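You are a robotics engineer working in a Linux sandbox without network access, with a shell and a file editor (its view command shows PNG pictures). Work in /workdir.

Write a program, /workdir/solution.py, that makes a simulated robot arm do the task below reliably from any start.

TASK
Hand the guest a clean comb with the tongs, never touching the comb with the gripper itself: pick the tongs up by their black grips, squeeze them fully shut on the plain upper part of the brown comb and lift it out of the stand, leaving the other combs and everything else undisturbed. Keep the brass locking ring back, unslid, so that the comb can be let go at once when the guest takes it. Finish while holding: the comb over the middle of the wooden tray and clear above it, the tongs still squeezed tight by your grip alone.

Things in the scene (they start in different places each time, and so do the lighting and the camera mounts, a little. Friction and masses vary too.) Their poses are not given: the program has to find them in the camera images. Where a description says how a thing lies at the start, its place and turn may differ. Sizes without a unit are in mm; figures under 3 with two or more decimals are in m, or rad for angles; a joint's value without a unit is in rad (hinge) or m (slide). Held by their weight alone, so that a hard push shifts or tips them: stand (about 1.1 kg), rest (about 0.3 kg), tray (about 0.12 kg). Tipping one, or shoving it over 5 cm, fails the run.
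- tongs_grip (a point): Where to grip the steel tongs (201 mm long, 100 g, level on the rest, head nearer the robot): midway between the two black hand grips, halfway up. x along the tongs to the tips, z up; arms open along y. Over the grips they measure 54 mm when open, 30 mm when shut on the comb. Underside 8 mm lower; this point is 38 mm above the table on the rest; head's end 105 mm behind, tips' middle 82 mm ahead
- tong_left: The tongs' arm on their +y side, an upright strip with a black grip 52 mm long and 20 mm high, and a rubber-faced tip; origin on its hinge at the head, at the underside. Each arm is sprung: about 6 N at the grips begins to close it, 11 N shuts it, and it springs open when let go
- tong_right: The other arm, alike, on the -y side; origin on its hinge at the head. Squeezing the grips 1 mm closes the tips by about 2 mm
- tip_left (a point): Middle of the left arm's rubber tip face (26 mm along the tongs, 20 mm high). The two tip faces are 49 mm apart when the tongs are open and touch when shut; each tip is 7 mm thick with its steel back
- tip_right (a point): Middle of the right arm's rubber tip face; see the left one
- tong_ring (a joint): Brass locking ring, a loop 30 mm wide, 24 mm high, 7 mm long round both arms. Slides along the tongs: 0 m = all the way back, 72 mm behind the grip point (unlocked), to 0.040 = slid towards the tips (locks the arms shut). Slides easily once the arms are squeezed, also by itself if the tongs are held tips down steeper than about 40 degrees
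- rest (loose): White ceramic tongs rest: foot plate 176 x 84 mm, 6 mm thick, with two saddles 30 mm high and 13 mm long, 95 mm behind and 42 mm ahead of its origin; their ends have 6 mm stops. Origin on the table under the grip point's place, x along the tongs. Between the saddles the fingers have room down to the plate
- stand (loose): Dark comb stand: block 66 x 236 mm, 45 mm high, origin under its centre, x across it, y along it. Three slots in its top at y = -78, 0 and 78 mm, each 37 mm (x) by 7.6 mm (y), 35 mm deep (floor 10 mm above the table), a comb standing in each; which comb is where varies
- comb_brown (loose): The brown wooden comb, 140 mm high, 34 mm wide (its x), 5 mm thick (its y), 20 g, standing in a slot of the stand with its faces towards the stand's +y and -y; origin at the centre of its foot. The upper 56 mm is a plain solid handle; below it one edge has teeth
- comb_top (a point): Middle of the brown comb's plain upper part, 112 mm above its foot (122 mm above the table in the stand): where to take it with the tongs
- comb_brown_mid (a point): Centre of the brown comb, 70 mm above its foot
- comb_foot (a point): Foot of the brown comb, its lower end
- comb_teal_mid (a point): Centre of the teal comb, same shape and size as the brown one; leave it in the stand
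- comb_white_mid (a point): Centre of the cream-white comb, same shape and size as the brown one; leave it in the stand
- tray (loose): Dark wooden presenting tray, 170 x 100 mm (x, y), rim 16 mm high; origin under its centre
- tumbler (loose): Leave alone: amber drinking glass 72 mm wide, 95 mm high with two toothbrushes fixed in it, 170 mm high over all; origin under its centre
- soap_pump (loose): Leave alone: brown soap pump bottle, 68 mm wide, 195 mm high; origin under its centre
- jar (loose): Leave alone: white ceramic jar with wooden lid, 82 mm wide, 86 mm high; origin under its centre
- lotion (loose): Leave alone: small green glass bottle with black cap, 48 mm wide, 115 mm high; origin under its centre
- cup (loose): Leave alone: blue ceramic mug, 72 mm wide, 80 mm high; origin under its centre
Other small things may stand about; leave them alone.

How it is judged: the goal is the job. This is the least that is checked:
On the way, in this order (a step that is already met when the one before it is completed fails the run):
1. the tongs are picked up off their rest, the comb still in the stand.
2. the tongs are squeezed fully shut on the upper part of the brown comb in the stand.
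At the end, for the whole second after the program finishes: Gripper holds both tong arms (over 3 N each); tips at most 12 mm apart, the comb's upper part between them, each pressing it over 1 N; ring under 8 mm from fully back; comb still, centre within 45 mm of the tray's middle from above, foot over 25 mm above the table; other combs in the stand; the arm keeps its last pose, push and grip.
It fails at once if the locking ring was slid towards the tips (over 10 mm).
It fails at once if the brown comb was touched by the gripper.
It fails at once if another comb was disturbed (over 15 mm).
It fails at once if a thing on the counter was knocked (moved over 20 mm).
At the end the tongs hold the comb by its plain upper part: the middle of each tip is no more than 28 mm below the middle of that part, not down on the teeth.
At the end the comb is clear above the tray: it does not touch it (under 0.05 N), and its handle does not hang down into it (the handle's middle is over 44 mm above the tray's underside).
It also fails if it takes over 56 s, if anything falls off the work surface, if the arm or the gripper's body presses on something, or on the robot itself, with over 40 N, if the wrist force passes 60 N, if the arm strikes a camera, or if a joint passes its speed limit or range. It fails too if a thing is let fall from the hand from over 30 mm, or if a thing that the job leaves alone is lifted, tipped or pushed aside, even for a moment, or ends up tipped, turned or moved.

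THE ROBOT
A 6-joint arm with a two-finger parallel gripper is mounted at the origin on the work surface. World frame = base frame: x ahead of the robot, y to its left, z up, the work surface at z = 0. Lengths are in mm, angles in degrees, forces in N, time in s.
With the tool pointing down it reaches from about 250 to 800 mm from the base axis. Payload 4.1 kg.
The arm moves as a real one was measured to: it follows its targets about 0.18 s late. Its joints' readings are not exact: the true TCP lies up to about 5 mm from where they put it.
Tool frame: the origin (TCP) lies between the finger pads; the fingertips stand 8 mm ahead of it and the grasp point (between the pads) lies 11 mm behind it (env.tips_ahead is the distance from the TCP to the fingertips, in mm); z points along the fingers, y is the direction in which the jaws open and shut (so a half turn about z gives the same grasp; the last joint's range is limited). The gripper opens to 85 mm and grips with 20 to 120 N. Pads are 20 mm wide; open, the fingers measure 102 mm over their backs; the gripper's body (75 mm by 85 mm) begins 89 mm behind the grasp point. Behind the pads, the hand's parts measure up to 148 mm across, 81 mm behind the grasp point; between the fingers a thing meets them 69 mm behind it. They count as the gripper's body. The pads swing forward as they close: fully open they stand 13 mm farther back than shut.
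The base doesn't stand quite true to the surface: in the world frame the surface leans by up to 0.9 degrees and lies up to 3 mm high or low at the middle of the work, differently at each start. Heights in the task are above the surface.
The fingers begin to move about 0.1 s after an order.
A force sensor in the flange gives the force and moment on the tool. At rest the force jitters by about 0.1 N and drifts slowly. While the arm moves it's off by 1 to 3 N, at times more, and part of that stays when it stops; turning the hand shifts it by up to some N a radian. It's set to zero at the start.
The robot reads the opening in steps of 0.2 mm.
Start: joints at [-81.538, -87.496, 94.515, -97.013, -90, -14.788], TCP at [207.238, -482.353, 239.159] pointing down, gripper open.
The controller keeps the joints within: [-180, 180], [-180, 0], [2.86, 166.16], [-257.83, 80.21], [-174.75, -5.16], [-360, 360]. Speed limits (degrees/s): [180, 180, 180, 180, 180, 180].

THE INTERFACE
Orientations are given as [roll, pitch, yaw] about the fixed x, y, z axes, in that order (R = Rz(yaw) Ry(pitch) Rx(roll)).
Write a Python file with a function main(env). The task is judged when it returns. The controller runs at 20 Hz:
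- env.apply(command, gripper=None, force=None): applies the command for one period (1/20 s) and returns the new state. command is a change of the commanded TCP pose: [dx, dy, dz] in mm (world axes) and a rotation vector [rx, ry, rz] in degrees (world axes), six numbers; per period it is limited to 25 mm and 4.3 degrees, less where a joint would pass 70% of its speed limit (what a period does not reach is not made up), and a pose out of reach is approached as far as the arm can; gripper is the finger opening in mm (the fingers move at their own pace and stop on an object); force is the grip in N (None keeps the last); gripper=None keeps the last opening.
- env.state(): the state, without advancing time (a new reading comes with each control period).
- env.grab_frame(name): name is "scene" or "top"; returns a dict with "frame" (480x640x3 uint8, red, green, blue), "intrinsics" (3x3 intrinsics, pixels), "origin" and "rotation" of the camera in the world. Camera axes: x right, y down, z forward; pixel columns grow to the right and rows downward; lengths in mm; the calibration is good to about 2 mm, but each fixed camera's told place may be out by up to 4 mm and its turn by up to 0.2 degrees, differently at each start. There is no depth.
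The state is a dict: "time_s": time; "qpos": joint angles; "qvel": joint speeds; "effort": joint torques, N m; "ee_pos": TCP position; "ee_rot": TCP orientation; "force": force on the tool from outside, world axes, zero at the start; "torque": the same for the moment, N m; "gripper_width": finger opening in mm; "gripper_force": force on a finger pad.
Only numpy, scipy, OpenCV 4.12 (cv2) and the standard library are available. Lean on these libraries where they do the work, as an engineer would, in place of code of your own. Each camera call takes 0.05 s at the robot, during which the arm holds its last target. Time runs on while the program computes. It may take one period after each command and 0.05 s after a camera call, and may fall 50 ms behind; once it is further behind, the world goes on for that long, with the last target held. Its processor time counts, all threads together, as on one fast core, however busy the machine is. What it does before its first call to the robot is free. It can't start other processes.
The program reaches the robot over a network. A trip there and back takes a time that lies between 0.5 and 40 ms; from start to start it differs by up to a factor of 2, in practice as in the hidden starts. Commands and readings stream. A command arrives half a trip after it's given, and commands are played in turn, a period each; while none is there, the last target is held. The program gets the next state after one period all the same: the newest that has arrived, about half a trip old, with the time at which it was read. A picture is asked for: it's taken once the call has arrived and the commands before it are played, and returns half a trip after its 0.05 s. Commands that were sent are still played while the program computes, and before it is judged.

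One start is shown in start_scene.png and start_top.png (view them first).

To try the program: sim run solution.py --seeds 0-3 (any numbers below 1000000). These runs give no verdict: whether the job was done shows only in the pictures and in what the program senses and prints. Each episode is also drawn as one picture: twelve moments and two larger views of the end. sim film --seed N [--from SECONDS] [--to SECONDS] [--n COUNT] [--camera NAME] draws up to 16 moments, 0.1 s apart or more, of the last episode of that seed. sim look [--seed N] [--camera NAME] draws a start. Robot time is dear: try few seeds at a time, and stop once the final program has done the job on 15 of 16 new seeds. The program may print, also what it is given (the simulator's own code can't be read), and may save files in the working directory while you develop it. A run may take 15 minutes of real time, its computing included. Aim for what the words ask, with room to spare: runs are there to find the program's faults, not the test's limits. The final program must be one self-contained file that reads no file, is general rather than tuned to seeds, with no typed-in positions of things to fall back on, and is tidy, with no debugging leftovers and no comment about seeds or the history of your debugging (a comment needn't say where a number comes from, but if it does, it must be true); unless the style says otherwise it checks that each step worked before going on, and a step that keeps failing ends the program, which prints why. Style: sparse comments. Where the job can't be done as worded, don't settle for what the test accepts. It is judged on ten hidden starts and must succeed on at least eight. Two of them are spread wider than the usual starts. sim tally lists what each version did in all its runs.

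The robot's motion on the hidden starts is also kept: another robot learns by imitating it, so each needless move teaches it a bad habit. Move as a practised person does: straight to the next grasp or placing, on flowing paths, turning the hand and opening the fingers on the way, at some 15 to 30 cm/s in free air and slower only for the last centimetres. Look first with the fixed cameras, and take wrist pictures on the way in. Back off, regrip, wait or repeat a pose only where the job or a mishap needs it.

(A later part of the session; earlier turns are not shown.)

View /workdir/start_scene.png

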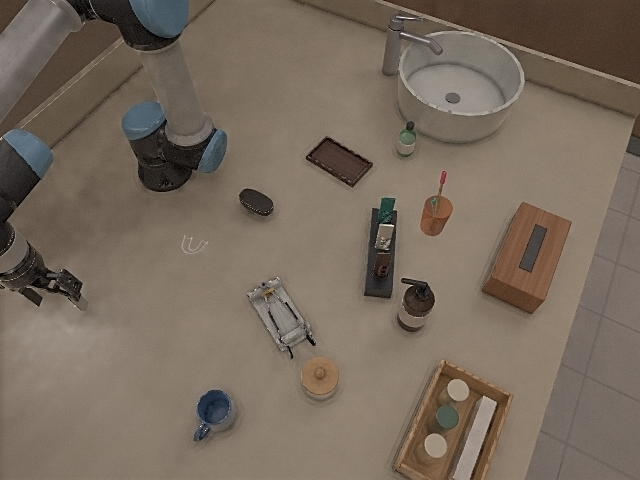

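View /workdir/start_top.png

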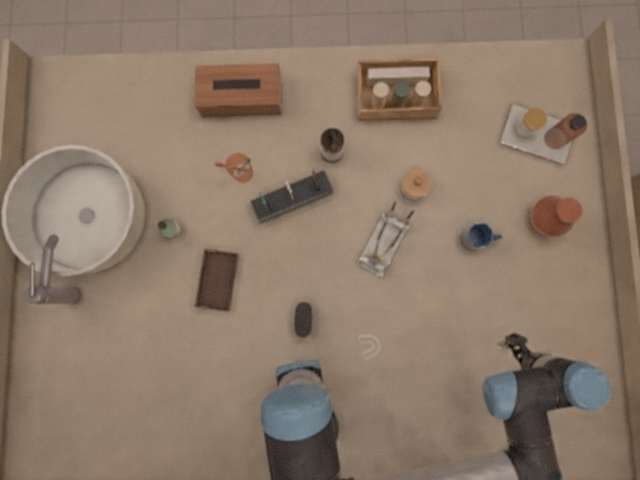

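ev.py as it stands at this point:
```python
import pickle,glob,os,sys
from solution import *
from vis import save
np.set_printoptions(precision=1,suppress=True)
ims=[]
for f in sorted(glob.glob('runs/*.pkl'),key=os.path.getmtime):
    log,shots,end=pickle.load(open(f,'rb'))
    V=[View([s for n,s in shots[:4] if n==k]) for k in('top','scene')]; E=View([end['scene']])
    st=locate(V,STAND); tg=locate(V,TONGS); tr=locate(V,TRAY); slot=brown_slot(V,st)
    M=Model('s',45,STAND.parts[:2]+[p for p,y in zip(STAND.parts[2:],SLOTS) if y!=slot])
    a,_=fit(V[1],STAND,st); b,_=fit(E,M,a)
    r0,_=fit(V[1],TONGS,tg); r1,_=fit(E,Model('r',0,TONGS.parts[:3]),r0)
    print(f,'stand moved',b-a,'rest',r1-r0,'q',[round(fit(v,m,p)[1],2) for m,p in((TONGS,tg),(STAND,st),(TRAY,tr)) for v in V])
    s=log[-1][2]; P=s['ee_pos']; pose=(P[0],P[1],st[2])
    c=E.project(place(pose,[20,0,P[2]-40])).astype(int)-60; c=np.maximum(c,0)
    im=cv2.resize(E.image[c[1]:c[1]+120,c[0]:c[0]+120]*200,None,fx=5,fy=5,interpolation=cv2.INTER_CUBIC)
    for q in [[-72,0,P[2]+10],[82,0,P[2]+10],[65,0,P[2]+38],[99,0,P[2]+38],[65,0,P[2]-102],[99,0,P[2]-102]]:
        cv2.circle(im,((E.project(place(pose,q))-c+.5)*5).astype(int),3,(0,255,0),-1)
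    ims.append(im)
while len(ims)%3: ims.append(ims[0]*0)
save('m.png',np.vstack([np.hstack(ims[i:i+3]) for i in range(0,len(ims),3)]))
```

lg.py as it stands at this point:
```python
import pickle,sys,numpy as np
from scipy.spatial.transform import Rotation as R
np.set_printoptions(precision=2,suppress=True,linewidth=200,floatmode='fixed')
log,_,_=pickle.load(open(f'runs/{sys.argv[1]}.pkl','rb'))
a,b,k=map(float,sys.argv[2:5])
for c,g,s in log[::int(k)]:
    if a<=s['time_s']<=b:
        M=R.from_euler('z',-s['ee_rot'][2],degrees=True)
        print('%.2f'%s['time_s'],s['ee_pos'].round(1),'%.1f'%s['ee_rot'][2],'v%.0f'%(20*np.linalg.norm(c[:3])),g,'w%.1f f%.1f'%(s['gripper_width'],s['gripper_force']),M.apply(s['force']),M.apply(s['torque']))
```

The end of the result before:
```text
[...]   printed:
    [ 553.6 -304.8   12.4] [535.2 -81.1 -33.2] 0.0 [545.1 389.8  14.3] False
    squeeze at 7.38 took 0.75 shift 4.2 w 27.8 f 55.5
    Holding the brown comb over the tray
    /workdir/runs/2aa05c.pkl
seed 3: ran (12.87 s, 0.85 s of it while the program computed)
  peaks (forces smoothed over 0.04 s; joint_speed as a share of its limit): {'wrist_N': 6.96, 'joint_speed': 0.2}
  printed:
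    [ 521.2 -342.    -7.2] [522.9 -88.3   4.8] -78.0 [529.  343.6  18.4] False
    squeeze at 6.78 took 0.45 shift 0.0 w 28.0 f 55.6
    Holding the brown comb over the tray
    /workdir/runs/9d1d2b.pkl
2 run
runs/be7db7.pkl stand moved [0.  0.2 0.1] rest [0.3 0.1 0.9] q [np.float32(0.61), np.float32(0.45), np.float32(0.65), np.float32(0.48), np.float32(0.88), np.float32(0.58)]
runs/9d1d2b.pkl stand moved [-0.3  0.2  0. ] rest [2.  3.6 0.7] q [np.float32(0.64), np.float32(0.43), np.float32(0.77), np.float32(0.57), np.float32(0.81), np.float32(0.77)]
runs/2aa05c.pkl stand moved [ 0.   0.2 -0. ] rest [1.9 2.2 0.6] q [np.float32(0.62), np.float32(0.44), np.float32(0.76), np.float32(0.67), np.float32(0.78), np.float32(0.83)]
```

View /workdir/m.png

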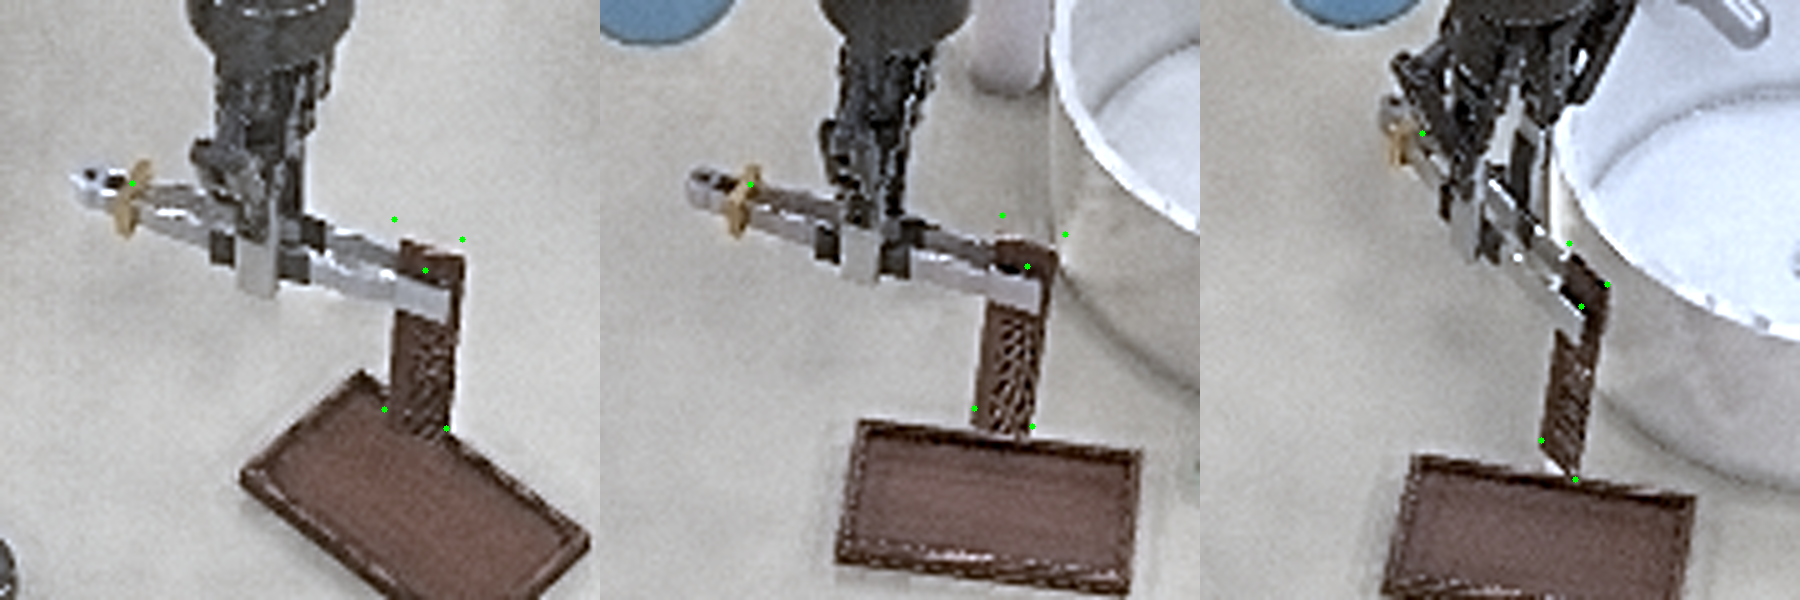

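```bash
cd /workdir; sim run solution.py --seeds 100-107 | tee b1.txt | grep -v -e drawn -e printed
cat > mont.py <<'E'
import sys,re,cv2,numpy as np
fs=re.findall(r'picture: (\S+)',open(sys.argv[1]).read()); ims=[]
for f in fs:
    im=cv2.imread(f)[675:,600:]; im=cv2.convertScaleAbs(cv2.resize(im[0:400,150:470],None,fx=1.55,fy=1.55,interpolation=cv2.INTER_CUBIC),alpha=1.35)
    cv2.putText(im,f.split('_')[-1],(5,610),0,.7,(0,255,255),2); ims.append(im)
cv2.imwrite('m.png',np.vstack([np.hstack(ims[:4]),np.hstack(ims[4:8])]))
E
python3 mont.py b1.txt
```

View /workdir/m.png

```text
seed 100: ran (12.63 s, 0.56 s of it while the program computed)
  peaks (forces smoothed over 0.04 s; joint_speed as a share of its limit): {'wrist_N': 7.44, 'joint_speed': 0.2}
    Holding the brown comb over the tray
seed 101: ran (12.23 s, 0.5 s of it while the program computed)
  peaks (forces smoothed over 0.04 s; joint_speed as a share of its limit): {'wrist_N': 8.19, 'joint_speed': 0.2}
    Holding the brown comb over the tray
seed 102: ran (12.58 s, 0.53 s of it while the program computed)
  peaks (forces smoothed over 0.04 s; joint_speed as a share of its limit): {'wrist_N': 8.71, 'joint_speed': 0.21}
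    Holding the brown comb over the tray
seed 103: ran (12.09 s, 0.49 s of it while the program computed)
  peaks (forces smoothed over 0.04 s; joint_speed as a share of its limit): {'wrist_N': 8.08, 'joint_speed': 0.22}
    Holding the brown comb over the tray
seed 104: ran (12.18 s, 0.51 s of it while the program computed)
  peaks (forces smoothed over 0.04 s; joint_speed as a share of its limit): {'wrist_N': 7.64, 'joint_speed': 0.2}
    Holding the brown comb over the tray
seed 105: ran (13.17 s, 0.47 s of it while the program computed)
  peaks (forces smoothed over 0.04 s; joint_speed as a share of its limit): {'wrist_N': 7.52, 'joint_speed': 0.22}
    Holding the brown comb over the tray
seed 106: ran (12.1 s, 0.55 s of it while the program computed)
  peaks (forces smoothed over 0.04 s; joint_speed as a share of its limit): {'wrist_N': 7.06, 'joint_speed': 0.19}
    Holding the brown comb over the tray
seed 107: ran (12.46 s, 0.55 s of it while the program computed)
  peaks (forces smoothed over 0.04 s; joint_speed as a share of its limit): {'wrist_N': 8.55, 'joint_speed': 0.19}
    Holding the brown comb over the tray
8 run
```

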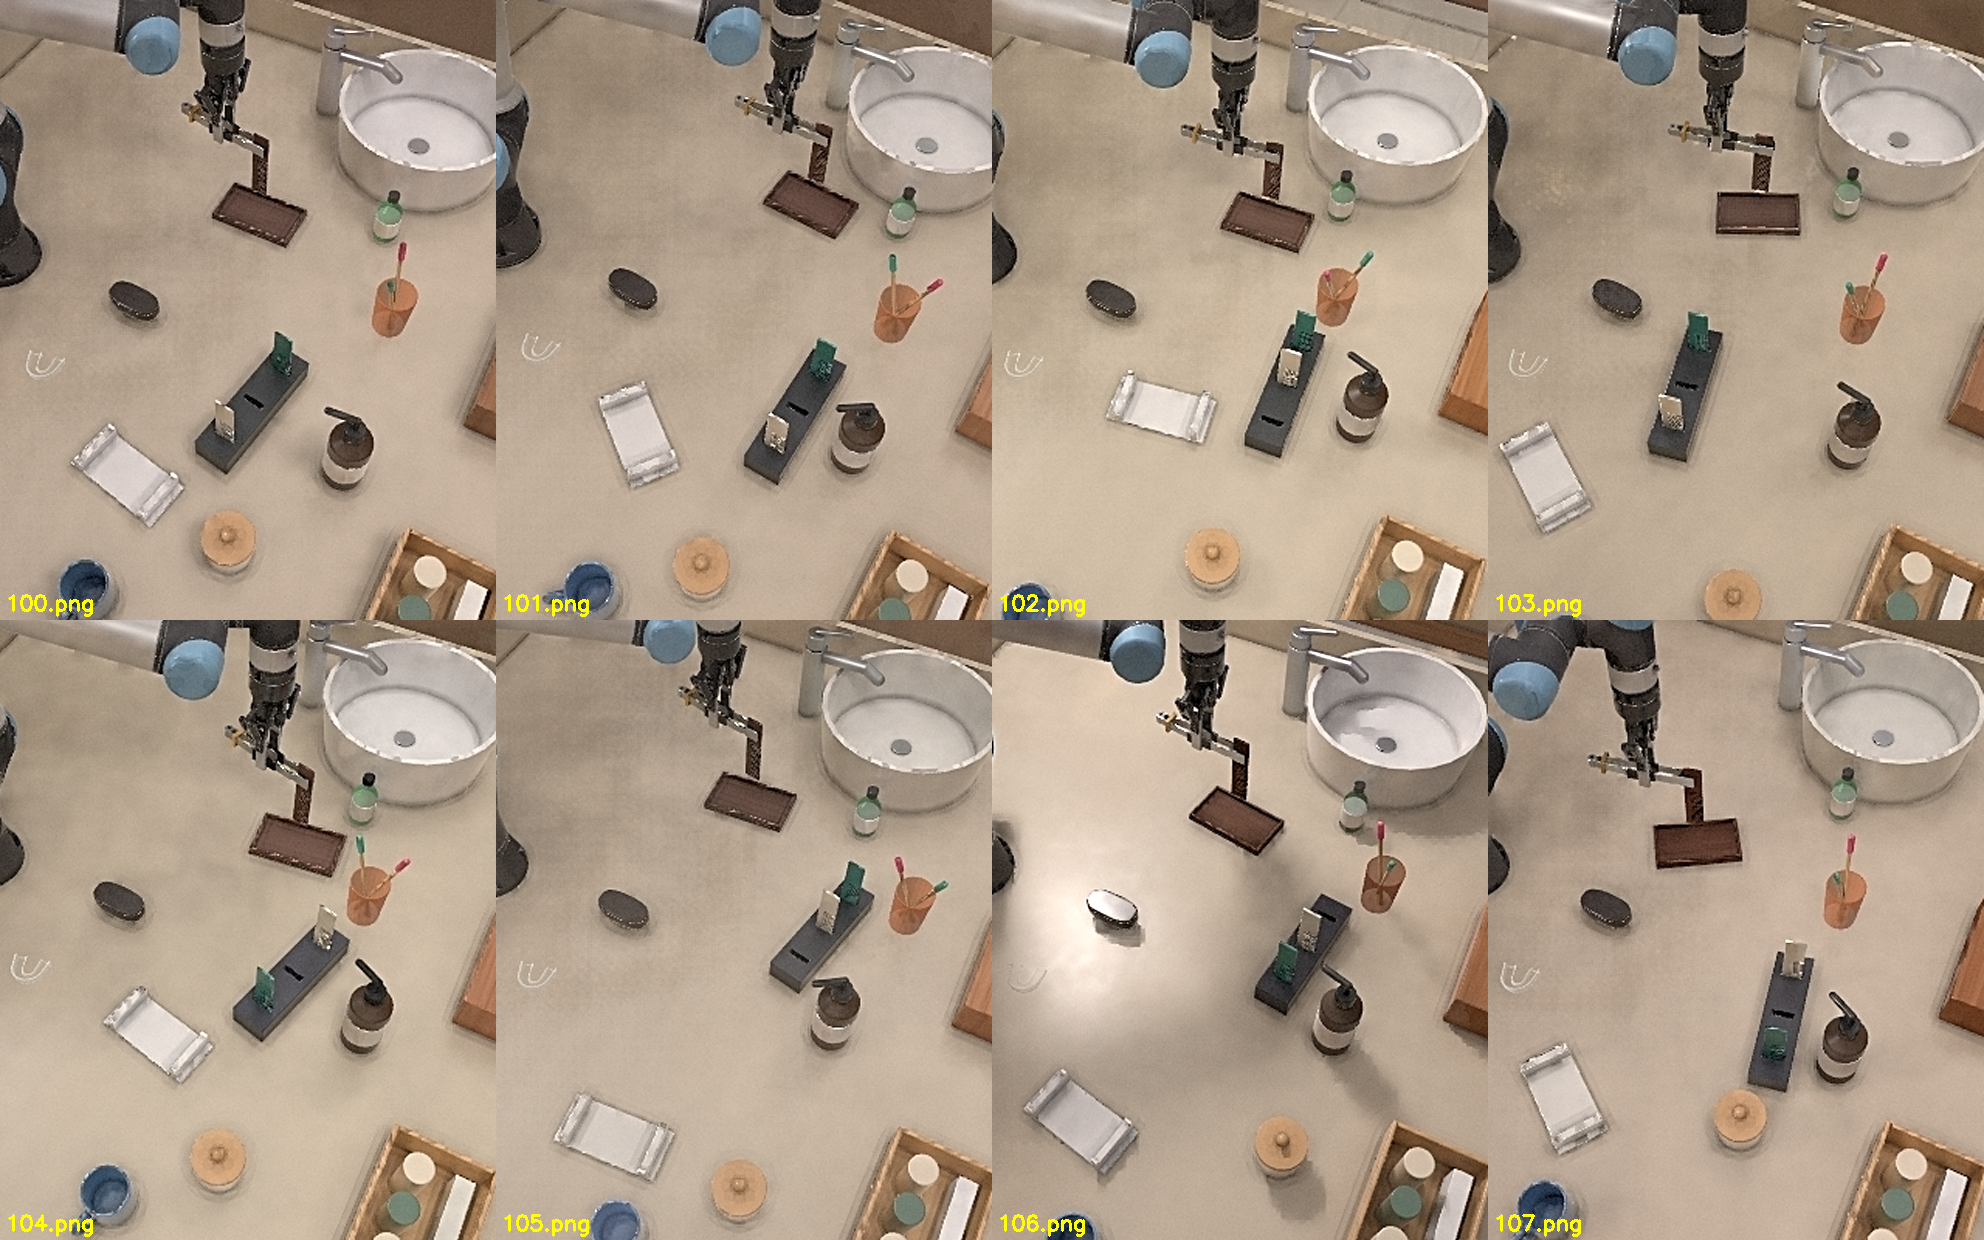

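```bash
cd /workdir; sim run solution.py --seeds 108-115 | tee b2.txt | grep -v -e drawn -e printed; python3 mont.py b2.txt
```

View /workdir/m.png

```text
seed 108: ran (11.88 s, 0.46 s of it while the program computed)
  peaks (forces smoothed over 0.04 s; joint_speed as a share of its limit): {'wrist_N': 7.06, 'joint_speed': 0.2}
    Holding the brown comb over the tray
seed 109: ran (13.38 s, 0.53 s of it while the program computed)
  peaks (forces smoothed over 0.04 s; joint_speed as a share of its limit): {'wrist_N': 7.14, 'joint_speed': 0.2}
    Holding the brown comb over the tray
seed 110: ran (12.52 s, 0.52 s of it while the program computed)
  peaks (forces smoothed over 0.04 s; joint_speed as a share of its limit): {'wrist_N': 6.34, 'joint_speed': 0.24}
    Holding the brown comb over the tray
seed 111: ran (12.05 s, 0.45 s of it while the program computed)
  peaks (forces smoothed over 0.04 s; joint_speed as a share of its limit): {'wrist_N': 6.49, 'joint_speed': 0.2}
    Holding the brown comb over the tray
seed 112: ran (12.04 s, 1.29 s of it while the program computed)
  peaks (forces smoothed over 0.04 s; joint_speed as a share of its limit): {'wrist_N': 7.4, 'joint_speed': 0.19}
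    Holding the brown comb over the tray
seed 113: ran (11.37 s, 0.67 s of it while the program computed)
  peaks (forces smoothed over 0.04 s; joint_speed as a share of its limit): {'wrist_N': 6.76, 'joint_speed': 0.19}
    Holding the brown comb over the tray
seed 114: ran (12.17 s, 0.38 s of it while the program computed)
  peaks (forces smoothed over 0.04 s; joint_speed as a share of its limit): {'wrist_N': 8.26, 'joint_speed': 0.2}
    Holding the brown comb over the tray
seed 115: ran (12.27 s, 0.48 s of it while the program computed)
  peaks (forces smoothed over 0.04 s; joint_speed as a share of its limit): {'wrist_N': 8.59, 'joint_speed': 0.2}
    Holding the brown comb over the tray
8 run
```

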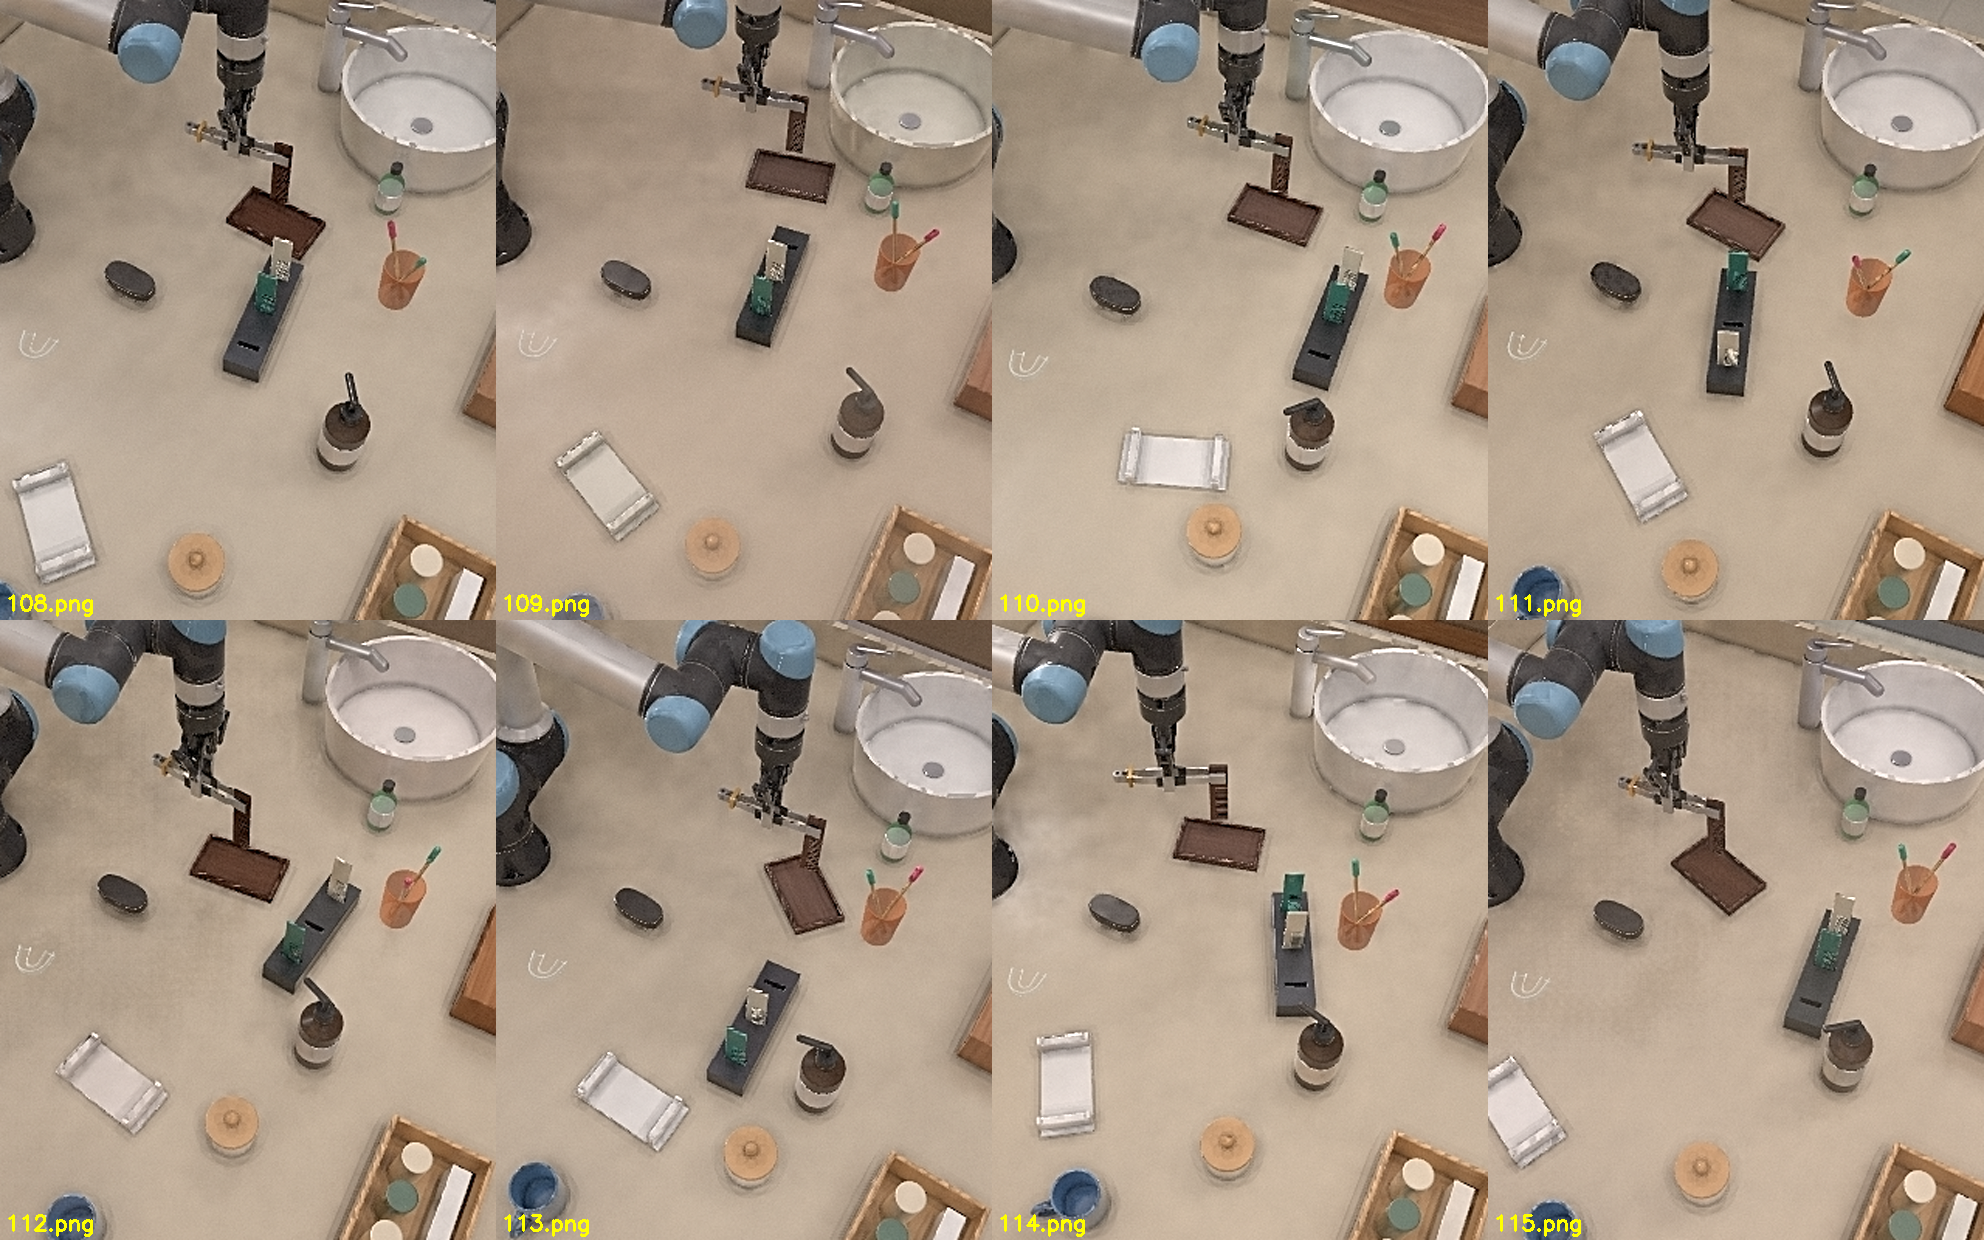

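```bash
cd /workdir; python3 - <<'E'
import re,cv2,numpy as np
fs=re.findall(r'picture: (\S+)',open('b1.txt').read()+open('b2.txt').read()); ims=[]
for f in fs:
    im=cv2.imread(f); d=cv2.absdiff(im[0:225,0:300],im[450:675,900:1200]); ims.append(cv2.resize(cv2.convertScaleAbs(d,alpha=4),None,fx=1.5,fy=1.5))
cv2.imwrite('m.png',np.vstack([np.hstack(ims[i:i+4]) for i in range(0,16,4)]))
E
sim film --seed 110 --from 4 --to 9.5 --n 12; sim tally solution.py | tail -5
```

View /workdir/m.png

```text
picture: /workdir/pics/part_0_110.png
version 3, dev.py: 1 runs, on seeds 1; peak wrist force 7 N, highest fall 2 mm, largest shift of a thing to be left alone 0 mm
version 4, dev.py: 6 runs, on seeds 2-7; peak wrist force 8 N, highest fall 0 mm, largest shift of a thing to be left alone 0 mm
version 5, dev.py: 1 runs, on seeds 8; peak wrist force 7 N, highest fall 2 mm, largest shift of a thing to be left alone 0 mm
version 6, dev.py: 2 runs, on seeds 2-3; peak wrist force 7 N, highest fall 2 mm, largest shift of a thing to be left alone 0 mm
version 7, solution.py as it stands: 16 runs, on seeds 100-115; peak wrist force 9 N, highest fall 2 mm, largest shift of a thing to be left alone 3 mm
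```

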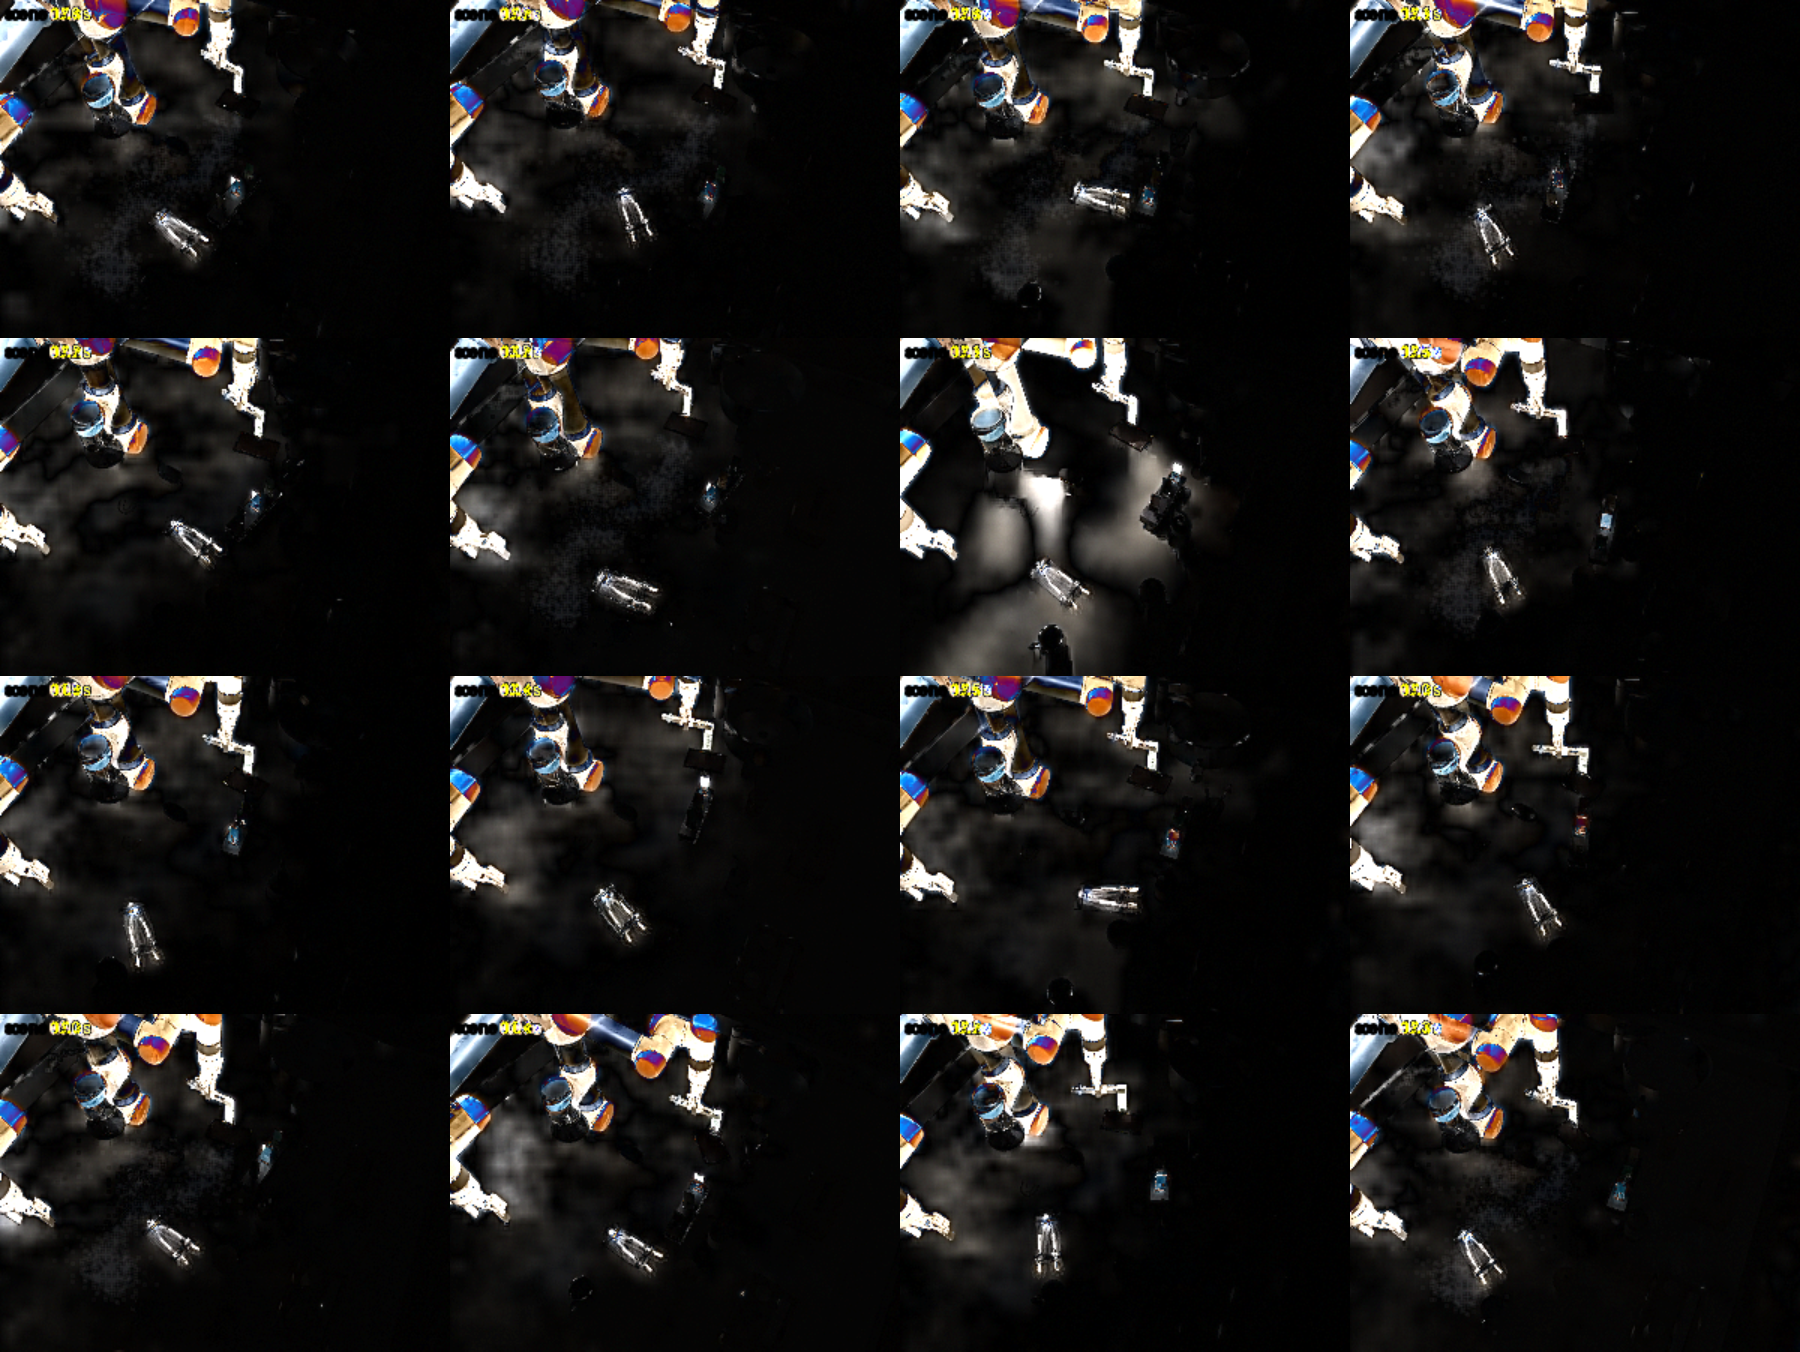

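View /workdir/pics/part_0_110.png

```bash
cd /workdir; sim tally; sim tally solution.py | head; grep -v -e Holding -e printed -e peaks b1.txt b2.txt | head -40
```

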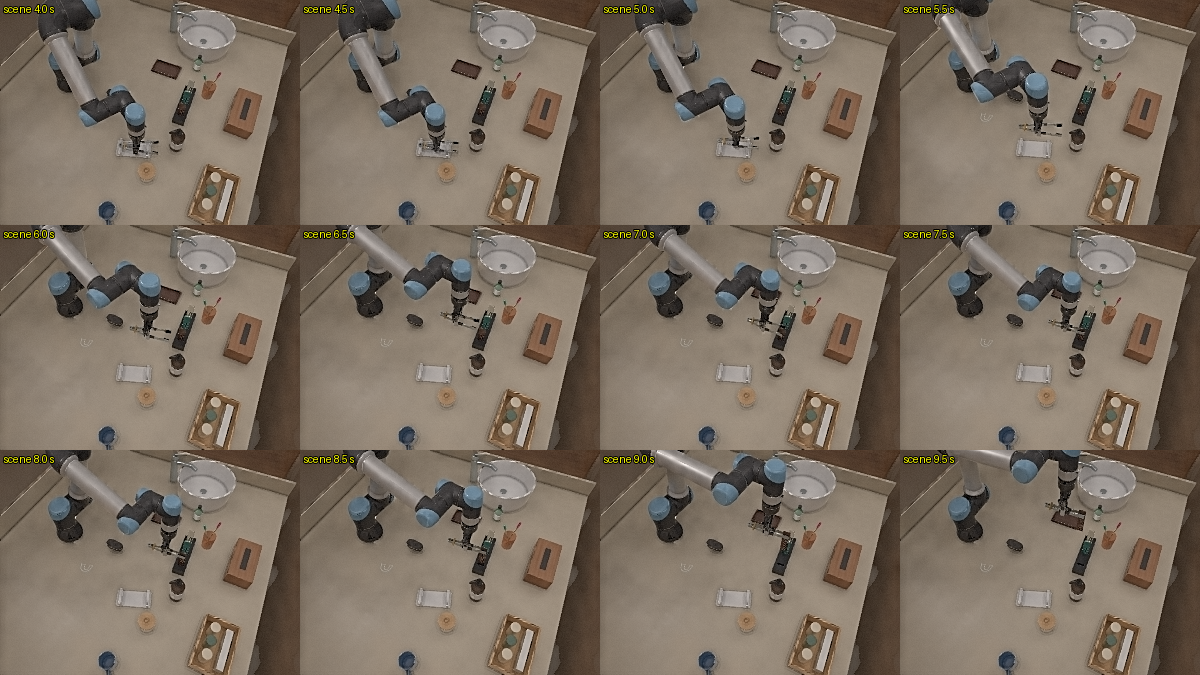

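```text
version 1, cap.py: 6 runs, on seeds 0-5; peak wrist force 0 N, highest fall 0 mm, largest shift of a thing to be left alone 0 mm
version 2, dev.py: 2 runs, on seeds 0-1; peak wrist force 10 N, highest fall 2 mm, largest shift of a thing to be left alone 3 mm
version 3, dev.py: 1 runs, on seeds 1; peak wrist force 7 N, highest fall 2 mm, largest shift of a thing to be left alone 0 mm
version 4, dev.py: 6 runs, on seeds 2-7; peak wrist force 8 N, highest fall 0 mm, largest shift of a thing to be left alone 0 mm
version 5, dev.py: 1 runs, on seeds 8; peak wrist force 7 N, highest fall 2 mm, largest shift of a thing to be left alone 0 mm
version 6, dev.py: 2 runs, on seeds 2-3; peak wrist force 7 N, highest fall 2 mm, largest shift of a thing to be left alone 0 mm
version 7, solution.py as it stands: 16 runs, on seeds 100-115; peak wrist force 9 N, highest fall 2 mm, largest shift of a thing to be left alone 3 mm
version 1, cap.py: 6 runs, on seeds 0-5; peak wrist force 0 N, highest fall 0 mm, largest shift of a thing to be left alone 0 mm
version 2, dev.py: 2 runs, on seeds 0-1; peak wrist force 10 N, highest fall 2 mm, largest shift of a thing to be left alone 3 mm
version 3, dev.py: 1 runs, on seeds 1; peak wrist force 7 N, highest fall 2 mm, largest shift of a thing to be left alone 0 mm
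version 4, dev.py: 6 runs, on seeds 2-7; peak wrist force 8 N, highest fall 0 mm, largest shift of a thing to be left alone 0 mm
version 5, dev.py: 1 runs, on seeds 8; peak wrist force 7 N, highest fall 2 mm, largest shift of a thing to be left alone 0 mm
version 6, dev.py: 2 runs, on seeds 2-3; peak wrist force 7 N, highest fall 2 mm, largest shift of a thing to be left alone 0 mm
version 7, solution.py as it stands: 16 runs, on seeds 100-115; peak wrist force 9 N, highest fall 2 mm, largest shift of a thing to be left alone 3 mm
b1.txt:seed 100: ran (12.63 s, 0.56 s of it while the program computed)
b1.txt:seed 101: ran (12.23 s, 0.5 s of it while the program computed)
b1.txt:seed 102: ran (12.58 s, 0.53 s of it while the program computed)
b1.txt:seed 103: ran (12.09 s, 0.49 s of it while the program computed)
b1.txt:seed 104: ran (12.18 s, 0.51 s of it while the program computed)
b1.txt:seed 105: ran (13.17 s, 0.47 s of it while the program computed)
b1.txt:seed 106: ran (12.1 s, 0.55 s of it while the program computed)
b1.txt:seed 107: ran (12.46 s, 0.55 s of it while the program computed)
b1.txt:seed 100 drawn, picture: /workdir/pics/film_26_100.png
b1.txt:seed 101 drawn, picture: /workdir/pics/film_26_101.png
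b1.txt:seed 102 drawn, picture: /workdir/pics/film_26_102.png
b1.txt:seed 103 drawn, picture: /workdir/pics/film_26_103.png
b1.txt:seed 104 drawn, picture: /workdir/pics/film_26_104.png
b1.txt:seed 105 drawn, picture: /workdir/pics/film_26_105.png
b1.txt:seed 106 drawn, picture: /workdir/pics/film_26_106.png
b1.txt:seed 107 drawn, picture: /workdir/pics/film_26_107.png
b1.txt:8 run
b2.txt:seed 108: ran (11.88 s, 0.46 s of it while the program computed)
b2.txt:seed 109: ran (13.38 s, 0.53 s of it while the program computed)
b2.txt:seed 110: ran (12.52 s, 0.52 s of it while the program computed)
b2.txt:seed 111: ran (12.05 s, 0.45 s of it while the program computed)
b2.txt:seed 112: ran (12.04 s, 1.29 s of it while the program computed)
b2.txt:seed 113: ran (11.37 s, 0.67 s of it while the program computed)
b2.txt:seed 114: ran (12.17 s, 0.38 s of it while the program computed)
b2.txt:seed 115: ran (12.27 s, 0.48 s of it while the program computed)
b2.txt:seed 108 drawn, picture: /workdir/pics/film_34_108.png
b2.txt:seed 109 drawn, picture: /workdir/pics/film_34_109.png
b2.txt:seed 110 drawn, picture: /workdir/pics/film_34_110.png
b2.txt:seed 111 drawn, picture: /workdir/pics/film_34_111.png
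b2.txt:seed 112 drawn, picture: /workdir/pics/film_34_112.png
b2.txt:seed 113 drawn, picture: /workdir/pics/film_34_113.png
b2.txt:seed 114 drawn, picture: /workdir/pics/film_34_114.png
b2.txt:seed 115 drawn, picture: /workdir/pics/film_34_115.png
b2.txt:8 run
```

```bash
cd /workdir; rm runs/*; cat solution.py devhook.py devtail.py > dev.py; sim run dev.py --seeds 109 | grep -v drawn; sim tally | tail -2; python3 ev.py; f=$(basename runs/*.pkl .pkl); python3 lg.py $f 6.6 11 1
```

```text
seed 109: ran (13.57 s, 0.53 s of it while the program computed)
  peaks (forces smoothed over 0.04 s; joint_speed as a share of its limit): {'wrist_N': 7.14, 'joint_speed': 0.2}
  printed:
    [ 498.4 -343.4  -20.8] [545.2 140.2   8. ] 78.0 [454.  407.2  13.3] True
    squeeze at 7.58 took 2.25 shift 2.4 w 29.4 f 53.2
    Holding the brown comb over the tray
    /workdir/runs/f3946d.pkl
1 run
version 6, dev.py: 3 runs, on seeds 2-3,109; peak wrist force 7 N, highest fall 2 mm, largest shift of a thing to be left alone 3 mm
version 7, solution.py as it stands: 16 runs, on seeds 100-115; peak wrist force 9 N, highest fall 2 mm, largest shift of a thing to be left alone 3 mm
runs/f3946d.pkl stand moved [ 0.  -0.6  0.1] rest [4.2 9.3 0.7] q [np.float32(0.65), np.float32(0.17), np.float32(0.75), np.float32(0.62), np.float32(0.81), np.float32(0.62)]
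6.62 [409.90 142.60 181.90] 5.1 v148 None w49.1 f6.7 [ 0.84 -2.96 -0.33] [ 0.09 -0.01 -0.09]
6.67 [408.10 153.80 181.40] 5.7 v138 None w49.1 f6.7 [ 0.30 -3.48 -0.17] [ 0.10  0.02 -0.10]
6.72 [407.00 163.80 180.50] 6.2 v141 None w49.1 f6.7 [ 0.66 -3.96 -0.25] [ 0.11  0.02 -0.11]
6.78 [406.80 172.40 178.80] 6.6 v155 None w49.1 f6.7 [ 1.08 -2.90 -0.46] [ 0.11  0.04 -0.09]
6.83 [407.40 179.80 176.30] 7.0 v184 None w49.1 f6.7 [-0.53 -2.79 -0.46] [ 0.11  0.04 -0.10]
6.88 [409.10 186.00 172.90] 7.3 v196 None w49.1 f6.7 [ 1.28 -3.47  0.07] [ 0.11  0.05 -0.09]
6.92 [411.80 191.10 168.50] 7.6 v163 None w49.1 f6.7 [ 0.18 -3.15 -0.24] [ 0.10  0.05 -0.10]
6.97 [415.50 195.00 163.20] 7.7 v127 None w49.1 f6.7 [ 0.63 -2.75 -0.65] [ 0.11  0.01 -0.09]
7.03 [419.90 197.80 157.20] 7.9 v93 None w49.1 f6.7 [-0.00 -0.97 -0.18] [ 0.07 -0.02 -0.08]
7.08 [424.40 199.90 151.10] 7.9 v71 None w49.1 f6.7 [ 1.21 -3.05 -0.69] [ 0.04 -0.07 -0.10]
7.12 [428.60 201.30 145.60] 8.0 v70 None w49.1 f6.7 [ 0.27 -3.21 -0.40] [ 0.03 -0.09 -0.08]
7.17 [432.30 202.40 140.80] 8.0 v70 None w49.1 f6.7 [ 0.30 -2.67 -0.90] [ 0.01 -0.07 -0.08]
7.22 [435.50 203.10 136.70] 8.0 v70 None w49.1 f6.7 [-0.71 -4.55 -1.18] [ 0.01 -0.06 -0.10]
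7.28 [438.30 203.70 133.20] 8.0 v70 None w49.1 f6.7 [-0.21 -4.07 -0.22] [ 0.02 -0.05 -0.10]
7.33 [440.90 204.20 130.00] 8.0 v68 None w49.1 f6.7 [-0.46 -4.35 -0.81] [ 0.02 -0.05 -0.08]
7.38 [443.30 204.60 127.00] 8.0 v43 None w49.1 f6.7 [ 0.83 -4.12 -0.04] [ 0.00 -0.04 -0.08]
7.42 [445.60 204.90 124.10] 8.0 v26 None w49.1 f6.7 [ 0.51 -3.59 -0.07] [ 0.01 -0.05 -0.08]
7.47 [447.70 205.20 121.50] 8.0 v0 None w49.1 f6.7 [ 0.33 -3.41 -0.28] [ 0.01 -0.07 -0.08]
7.53 [449.50 205.50 119.30] 8.0 v0 None w49.1 f6.7 [ 1.16 -2.96 -1.27] [-0.00 -0.07 -0.08]
7.58 [450.80 205.70 117.60] 8.0 v0 None w49.1 f6.7 [ 1.52 -3.22 -1.32] [ 0.00 -0.06 -0.09]
7.62 [451.60 205.80 116.60] 8.0 v0 0 w49.1 f6.7 [ 0.47 -3.44 -0.89] [-0.00 -0.05 -0.06]
7.67 [452.20 205.90 115.90] 8.0 v0 0 w49.1 f6.7 [ 0.37 -3.44 -0.49] [ 0.01 -0.05 -0.06]
7.72 [452.50 205.90 115.50] 8.0 v0 0 w48.7 f6.6 [ 0.37 -3.51 -0.58] [-0.01 -0.07 -0.10]
7.78 [452.70 206.00 115.20] 8.0 v0 0 w42.0 f8.0 [ 0.64 -4.03 -0.31] [-0.01 -0.04 -0.08]
7.83 [452.90 206.00 115.10] 8.0 v0 0 w34.5 f9.8 [ 0.26 -3.91 -0.12] [-0.02 -0.02 -0.09]
7.88 [453.00 205.90 115.00] 8.0 v0 0 w31.1 f21.3 [ 0.08 -4.34  0.43] [-0.29 -0.02 -0.15]
7.92 [453.00 205.90 115.00] 8.0 v18 0 w31.1 f21.3 [-0.11 -4.45  0.23] [-0.29 -0.00 -0.15]
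7.97 [453.10 205.90 115.00] 8.0 v18 0 w31.1 f21.2 [-0.05 -4.28  0.28] [-0.28 -0.00 -0.14]
8.03 [453.10 205.80 115.00] 8.0 v17 0 w31.1 f21.2 [-0.10 -4.29  0.50] [-0.26  0.01 -0.15]
8.07 [453.10 205.40 115.00] 8.0 v16 0 w31.1 f20.9 [-0.10 -4.74 -0.02] [-0.24 -0.02 -0.12]
8.12 [453.20 204.90 115.00] 8.0 v15 0 w31.1 f20.6 [-0.37 -4.24 -0.29] [-0.21 -0.05 -0.12]
8.18 [453.30 204.30 115.00] 8.0 v13 0 w31.1 f20.4 [-0.07 -4.22 -0.04] [-0.14 -0.06 -0.12]
8.22 [453.40 203.60 115.00] 8.0 v8 0 w31.1 f20.4 [ 0.38 -3.80  0.33] [-0.03 -0.06 -0.08]
8.28 [453.50 202.90 115.00] 8.0 v0 0 w31.1 f20.5 [ 1.03 -3.79 -0.10] [ 0.08 -0.05 -0.06]
8.32 [453.60 202.30 115.00] 8.0 v0 0 w31.1 f20.6 [ 1.07 -3.46  0.23] [ 0.07 -0.09 -0.07]
8.38 [453.70 201.80 115.00] 8.0 v0 0 w29.4 f49.5 [ 0.55 -2.28  1.68] [ 0.55 -0.06  0.06]
8.43 [453.80 201.70 115.10] 8.0 v20 0 w29.4 f54.7 [ 0.83 -1.80  1.86] [ 0.72 -0.05  0.04]
8.47 [453.80 201.50 115.10] 8.0 v20 0 w29.4 f54.8 [ 0.88 -1.45  1.82] [ 0.76 -0.07  0.05]
8.53 [453.80 201.60 115.10] 8.0 v20 0 w29.4 f54.7 [ 1.02 -1.45  1.94] [ 0.72 -0.07  0.04]
8.57 [453.80 201.90 115.10] 8.0 v20 0 w29.4 f54.6 [ 1.22 -2.26  2.00] [ 0.55 -0.07  0.01]
8.62 [453.70 202.40 115.10] 8.0 v20 0 w29.4 f54.3 [ 1.05 -3.19  1.46] [ 0.34 -0.07 -0.02]
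8.68 [453.60 203.00 115.10] 8.0 v20 0 w29.4 f54.0 [ 0.55 -3.69  0.93] [ 0.09 -0.07 -0.06]
8.72 [453.50 203.80 115.10] 8.0 v0 0 w29.4 f53.8 [ 0.74 -4.35  0.95] [-0.14 -0.04 -0.10]
8.78 [453.40 204.60 115.10] 8.0 v8 0 w29.4 f53.7 [ 0.85 -4.41  0.50] [-0.22 -0.07 -0.14]
8.82 [453.30 205.30 115.10] 8.0 v13 0 w29.4 f53.4 [ 0.99 -5.11  0.60] [-0.42 -0.02 -0.22]
8.88 [453.20 205.80 115.10] 8.0 v20 0 w29.4 f53.3 [ 0.74 -5.49  0.64] [-0.53  0.01 -0.26]
8.93 [453.20 205.90 115.10] 8.0 v20 0 w29.4 f53.3 [ 0.91 -5.63  0.84] [-0.56  0.02 -0.26]
8.97 [453.20 205.60 115.10] 8.0 v20 0 w29.4 f53.3 [ 1.11 -4.76  1.14] [-0.48 -0.02 -0.25]
9.03 [453.30 205.20 115.10] 8.0 v20 0 w29.4 f53.4 [ 1.59 -4.60  0.46] [-0.35 -0.07 -0.21]
9.07 [453.40 204.60 115.10] 8.0 v20 0 w29.4 f53.6 [ 1.29 -4.10  1.12] [-0.15 -0.10 -0.14]
9.12 [453.50 203.80 115.10] 8.0 v9 0 w29.4 f53.7 [ 1.31 -3.48  0.82] [ 0.04 -0.13 -0.10]
9.18 [453.60 203.00 115.10] 8.0 v0 0 w29.4 f53.9 [ 1.59 -3.64  0.79] [ 0.14 -0.15 -0.07]
9.22 [453.70 202.30 115.10] 8.0 v8 0 w29.4 f54.3 [ 1.25 -2.31  1.83] [ 0.48 -0.19 -0.02]
9.28 [453.80 201.70 115.10] 8.0 v20 0 w29.4 f54.6 [ 1.08 -1.21  1.60] [ 0.69 -0.21  0.03]
9.32 [453.90 201.40 115.10] 8.0 v20 0 w29.4 f54.8 [ 1.18 -1.63  2.22] [ 0.79 -0.23  0.05]
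9.38 [453.90 201.50 115.10] 8.0 v20 0 w29.4 f54.8 [ 1.44 -1.65  1.58] [ 0.77 -0.22  0.05]
9.43 [453.80 201.80 115.20] 8.0 v20 0 w29.4 f54.7 [ 1.30 -2.14  1.82] [ 0.61 -0.21  0.01]
9.47 [453.70 202.30 115.10] 8.0 v20 0 w29.4 f54.4 [ 1.53 -2.57  1.19] [ 0.41 -0.19 -0.02]
9.53 [453.60 202.90 115.10] 8.0 v20 0 w29.4 f54.0 [ 1.15 -3.11  1.48] [ 0.16 -0.16 -0.07]
9.57 [453.50 203.70 115.10] 8.0 v10 0 w29.4 f53.8 [ 1.20 -3.65  1.24] [-0.04 -0.13 -0.10]
9.62 [453.40 204.50 115.10] 8.0 v0 0 w29.4 f53.7 [ 0.40 -4.20  0.74] [-0.18 -0.11 -0.13]
9.68 [453.30 205.30 115.10] 8.0 v11 0 w29.4 f53.4 [ 0.52 -4.03  1.13] [-0.38 -0.06 -0.20]
9.72 [453.20 205.90 115.10] 8.0 v20 0 w29.4 f53.3 [ 0.79 -4.65  0.92] [-0.58  0.00 -0.25]
9.78 [453.10 206.20 115.10] 8.0 v20 0 w29.4 f53.2 [ 0.81 -4.92  1.46] [-0.64  0.02 -0.29]
9.82 [453.10 206.10 115.10] 8.0 v20 0 w29.4 f53.2 [ 0.35 -5.03  1.44] [-0.61  0.00 -0.28]
9.88 [453.20 205.80 115.10] 8.0 v26 None w29.4 f53.2 [ 1.08 -5.06  1.18] [-0.51 -0.05 -0.22]
9.93 [453.30 205.30 115.10] 8.0 v43 None w29.4 f53.4 [ 1.30 -4.83  1.05] [-0.37 -0.10 -0.20]
9.97 [453.30 204.70 115.30] 8.0 v68 None w29.4 f53.4 [ 1.54 -4.25  0.18] [-0.22 -0.17 -0.15]
10.03 [453.30 204.30 115.90] 8.0 v69 None w29.4 f53.4 [ 1.90 -3.91 -1.35] [-0.16 -0.04 -0.14]
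10.07 [453.20 204.00 117.10] 8.0 v69 None w29.4 f53.4 [ 1.83 -3.67 -1.79] [-0.13  0.00 -0.14]
10.12 [453.20 203.90 119.20] 8.0 v69 None w29.4 f53.5 [ 1.05 -4.55 -1.61] [-0.10  0.01 -0.12]
10.18 [453.30 203.80 121.80] 8.0 v69 None w29.4 f53.5 [ 0.75 -4.05 -1.82] [-0.07 -0.01 -0.11]
10.22 [453.30 203.80 124.70] 8.0 v69 None w29.4 f53.5 [ 1.09 -4.01 -1.30] [-0.06 -0.00 -0.10]
10.28 [453.40 203.70 127.90] 8.0 v69 None w29.4 f53.5 [ 0.80 -3.17 -0.69] [-0.04  0.01 -0.09]
10.32 [453.40 203.70 131.10] 8.0 v69 None w29.4 f53.5 [ 1.18 -3.27 -0.85] [-0.02 -0.01 -0.10]
10.38 [453.40 203.70 134.50] 8.0 v72 None w29.4 f53.5 [ 1.04 -3.98 -1.99] [-0.02  0.00 -0.09]
10.43 [453.40 203.70 137.90] 8.0 v99 None w29.4 f53.5 [ 1.45 -4.42 -1.87] [-0.03 -0.01 -0.10]
10.47 [453.40 203.70 141.30] 8.0 v133 None w29.4 f53.5 [ 1.54 -3.54 -1.95] [-0.03  0.00 -0.10]
10.53 [453.40 203.70 145.10] 8.0 v167 None w29.4 f53.5 [ 0.75 -3.53 -1.07] [-0.02 -0.01 -0.09]
10.57 [453.30 203.70 149.40] 8.0 v164 None w29.4 f53.5 [ 1.45 -2.96 -1.00] [-0.02 -0.01 -0.11]
10.62 [453.30 203.80 154.70] 8.0 v140 None w29.4 f53.5 [ 0.84 -2.90 -1.37] [-0.04  0.00 -0.09]
10.68 [453.30 204.10 161.10] 8.0 v128 None w29.4 f53.5 [ 0.47 -3.37 -1.89] [-0.08  0.01 -0.07]
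10.72 [453.10 204.90 167.90] 8.0 v125 None w29.4 f53.5 [ 0.93 -4.06 -1.24] [-0.09 -0.04 -0.10]
10.78 [452.50 206.40 174.50] 8.0 v135 None w29.4 f53.6 [ 0.28 -4.46 -1.17] [-0.11 -0.04 -0.08]
10.82 [451.60 208.80 180.40] 8.0 v157 None w29.4 f53.6 [ 1.61 -3.89 -1.52] [-0.13 -0.02 -0.10]
10.88 [450.20 212.20 185.40] 8.0 v190 None w29.4 f53.6 [ 0.66 -4.19 -0.96] [-0.13 -0.03 -0.10]
10.93 [448.30 216.70 189.30] 8.0 v224 None w29.4 f53.6 [ 1.46 -4.83 -0.17] [-0.12 -0.03 -0.10]
10.97 [445.90 222.40 192.10] 8.0 v257 None w29.4 f53.6 [ 1.70 -3.86 -0.67] [-0.13 -0.04 -0.09]
```

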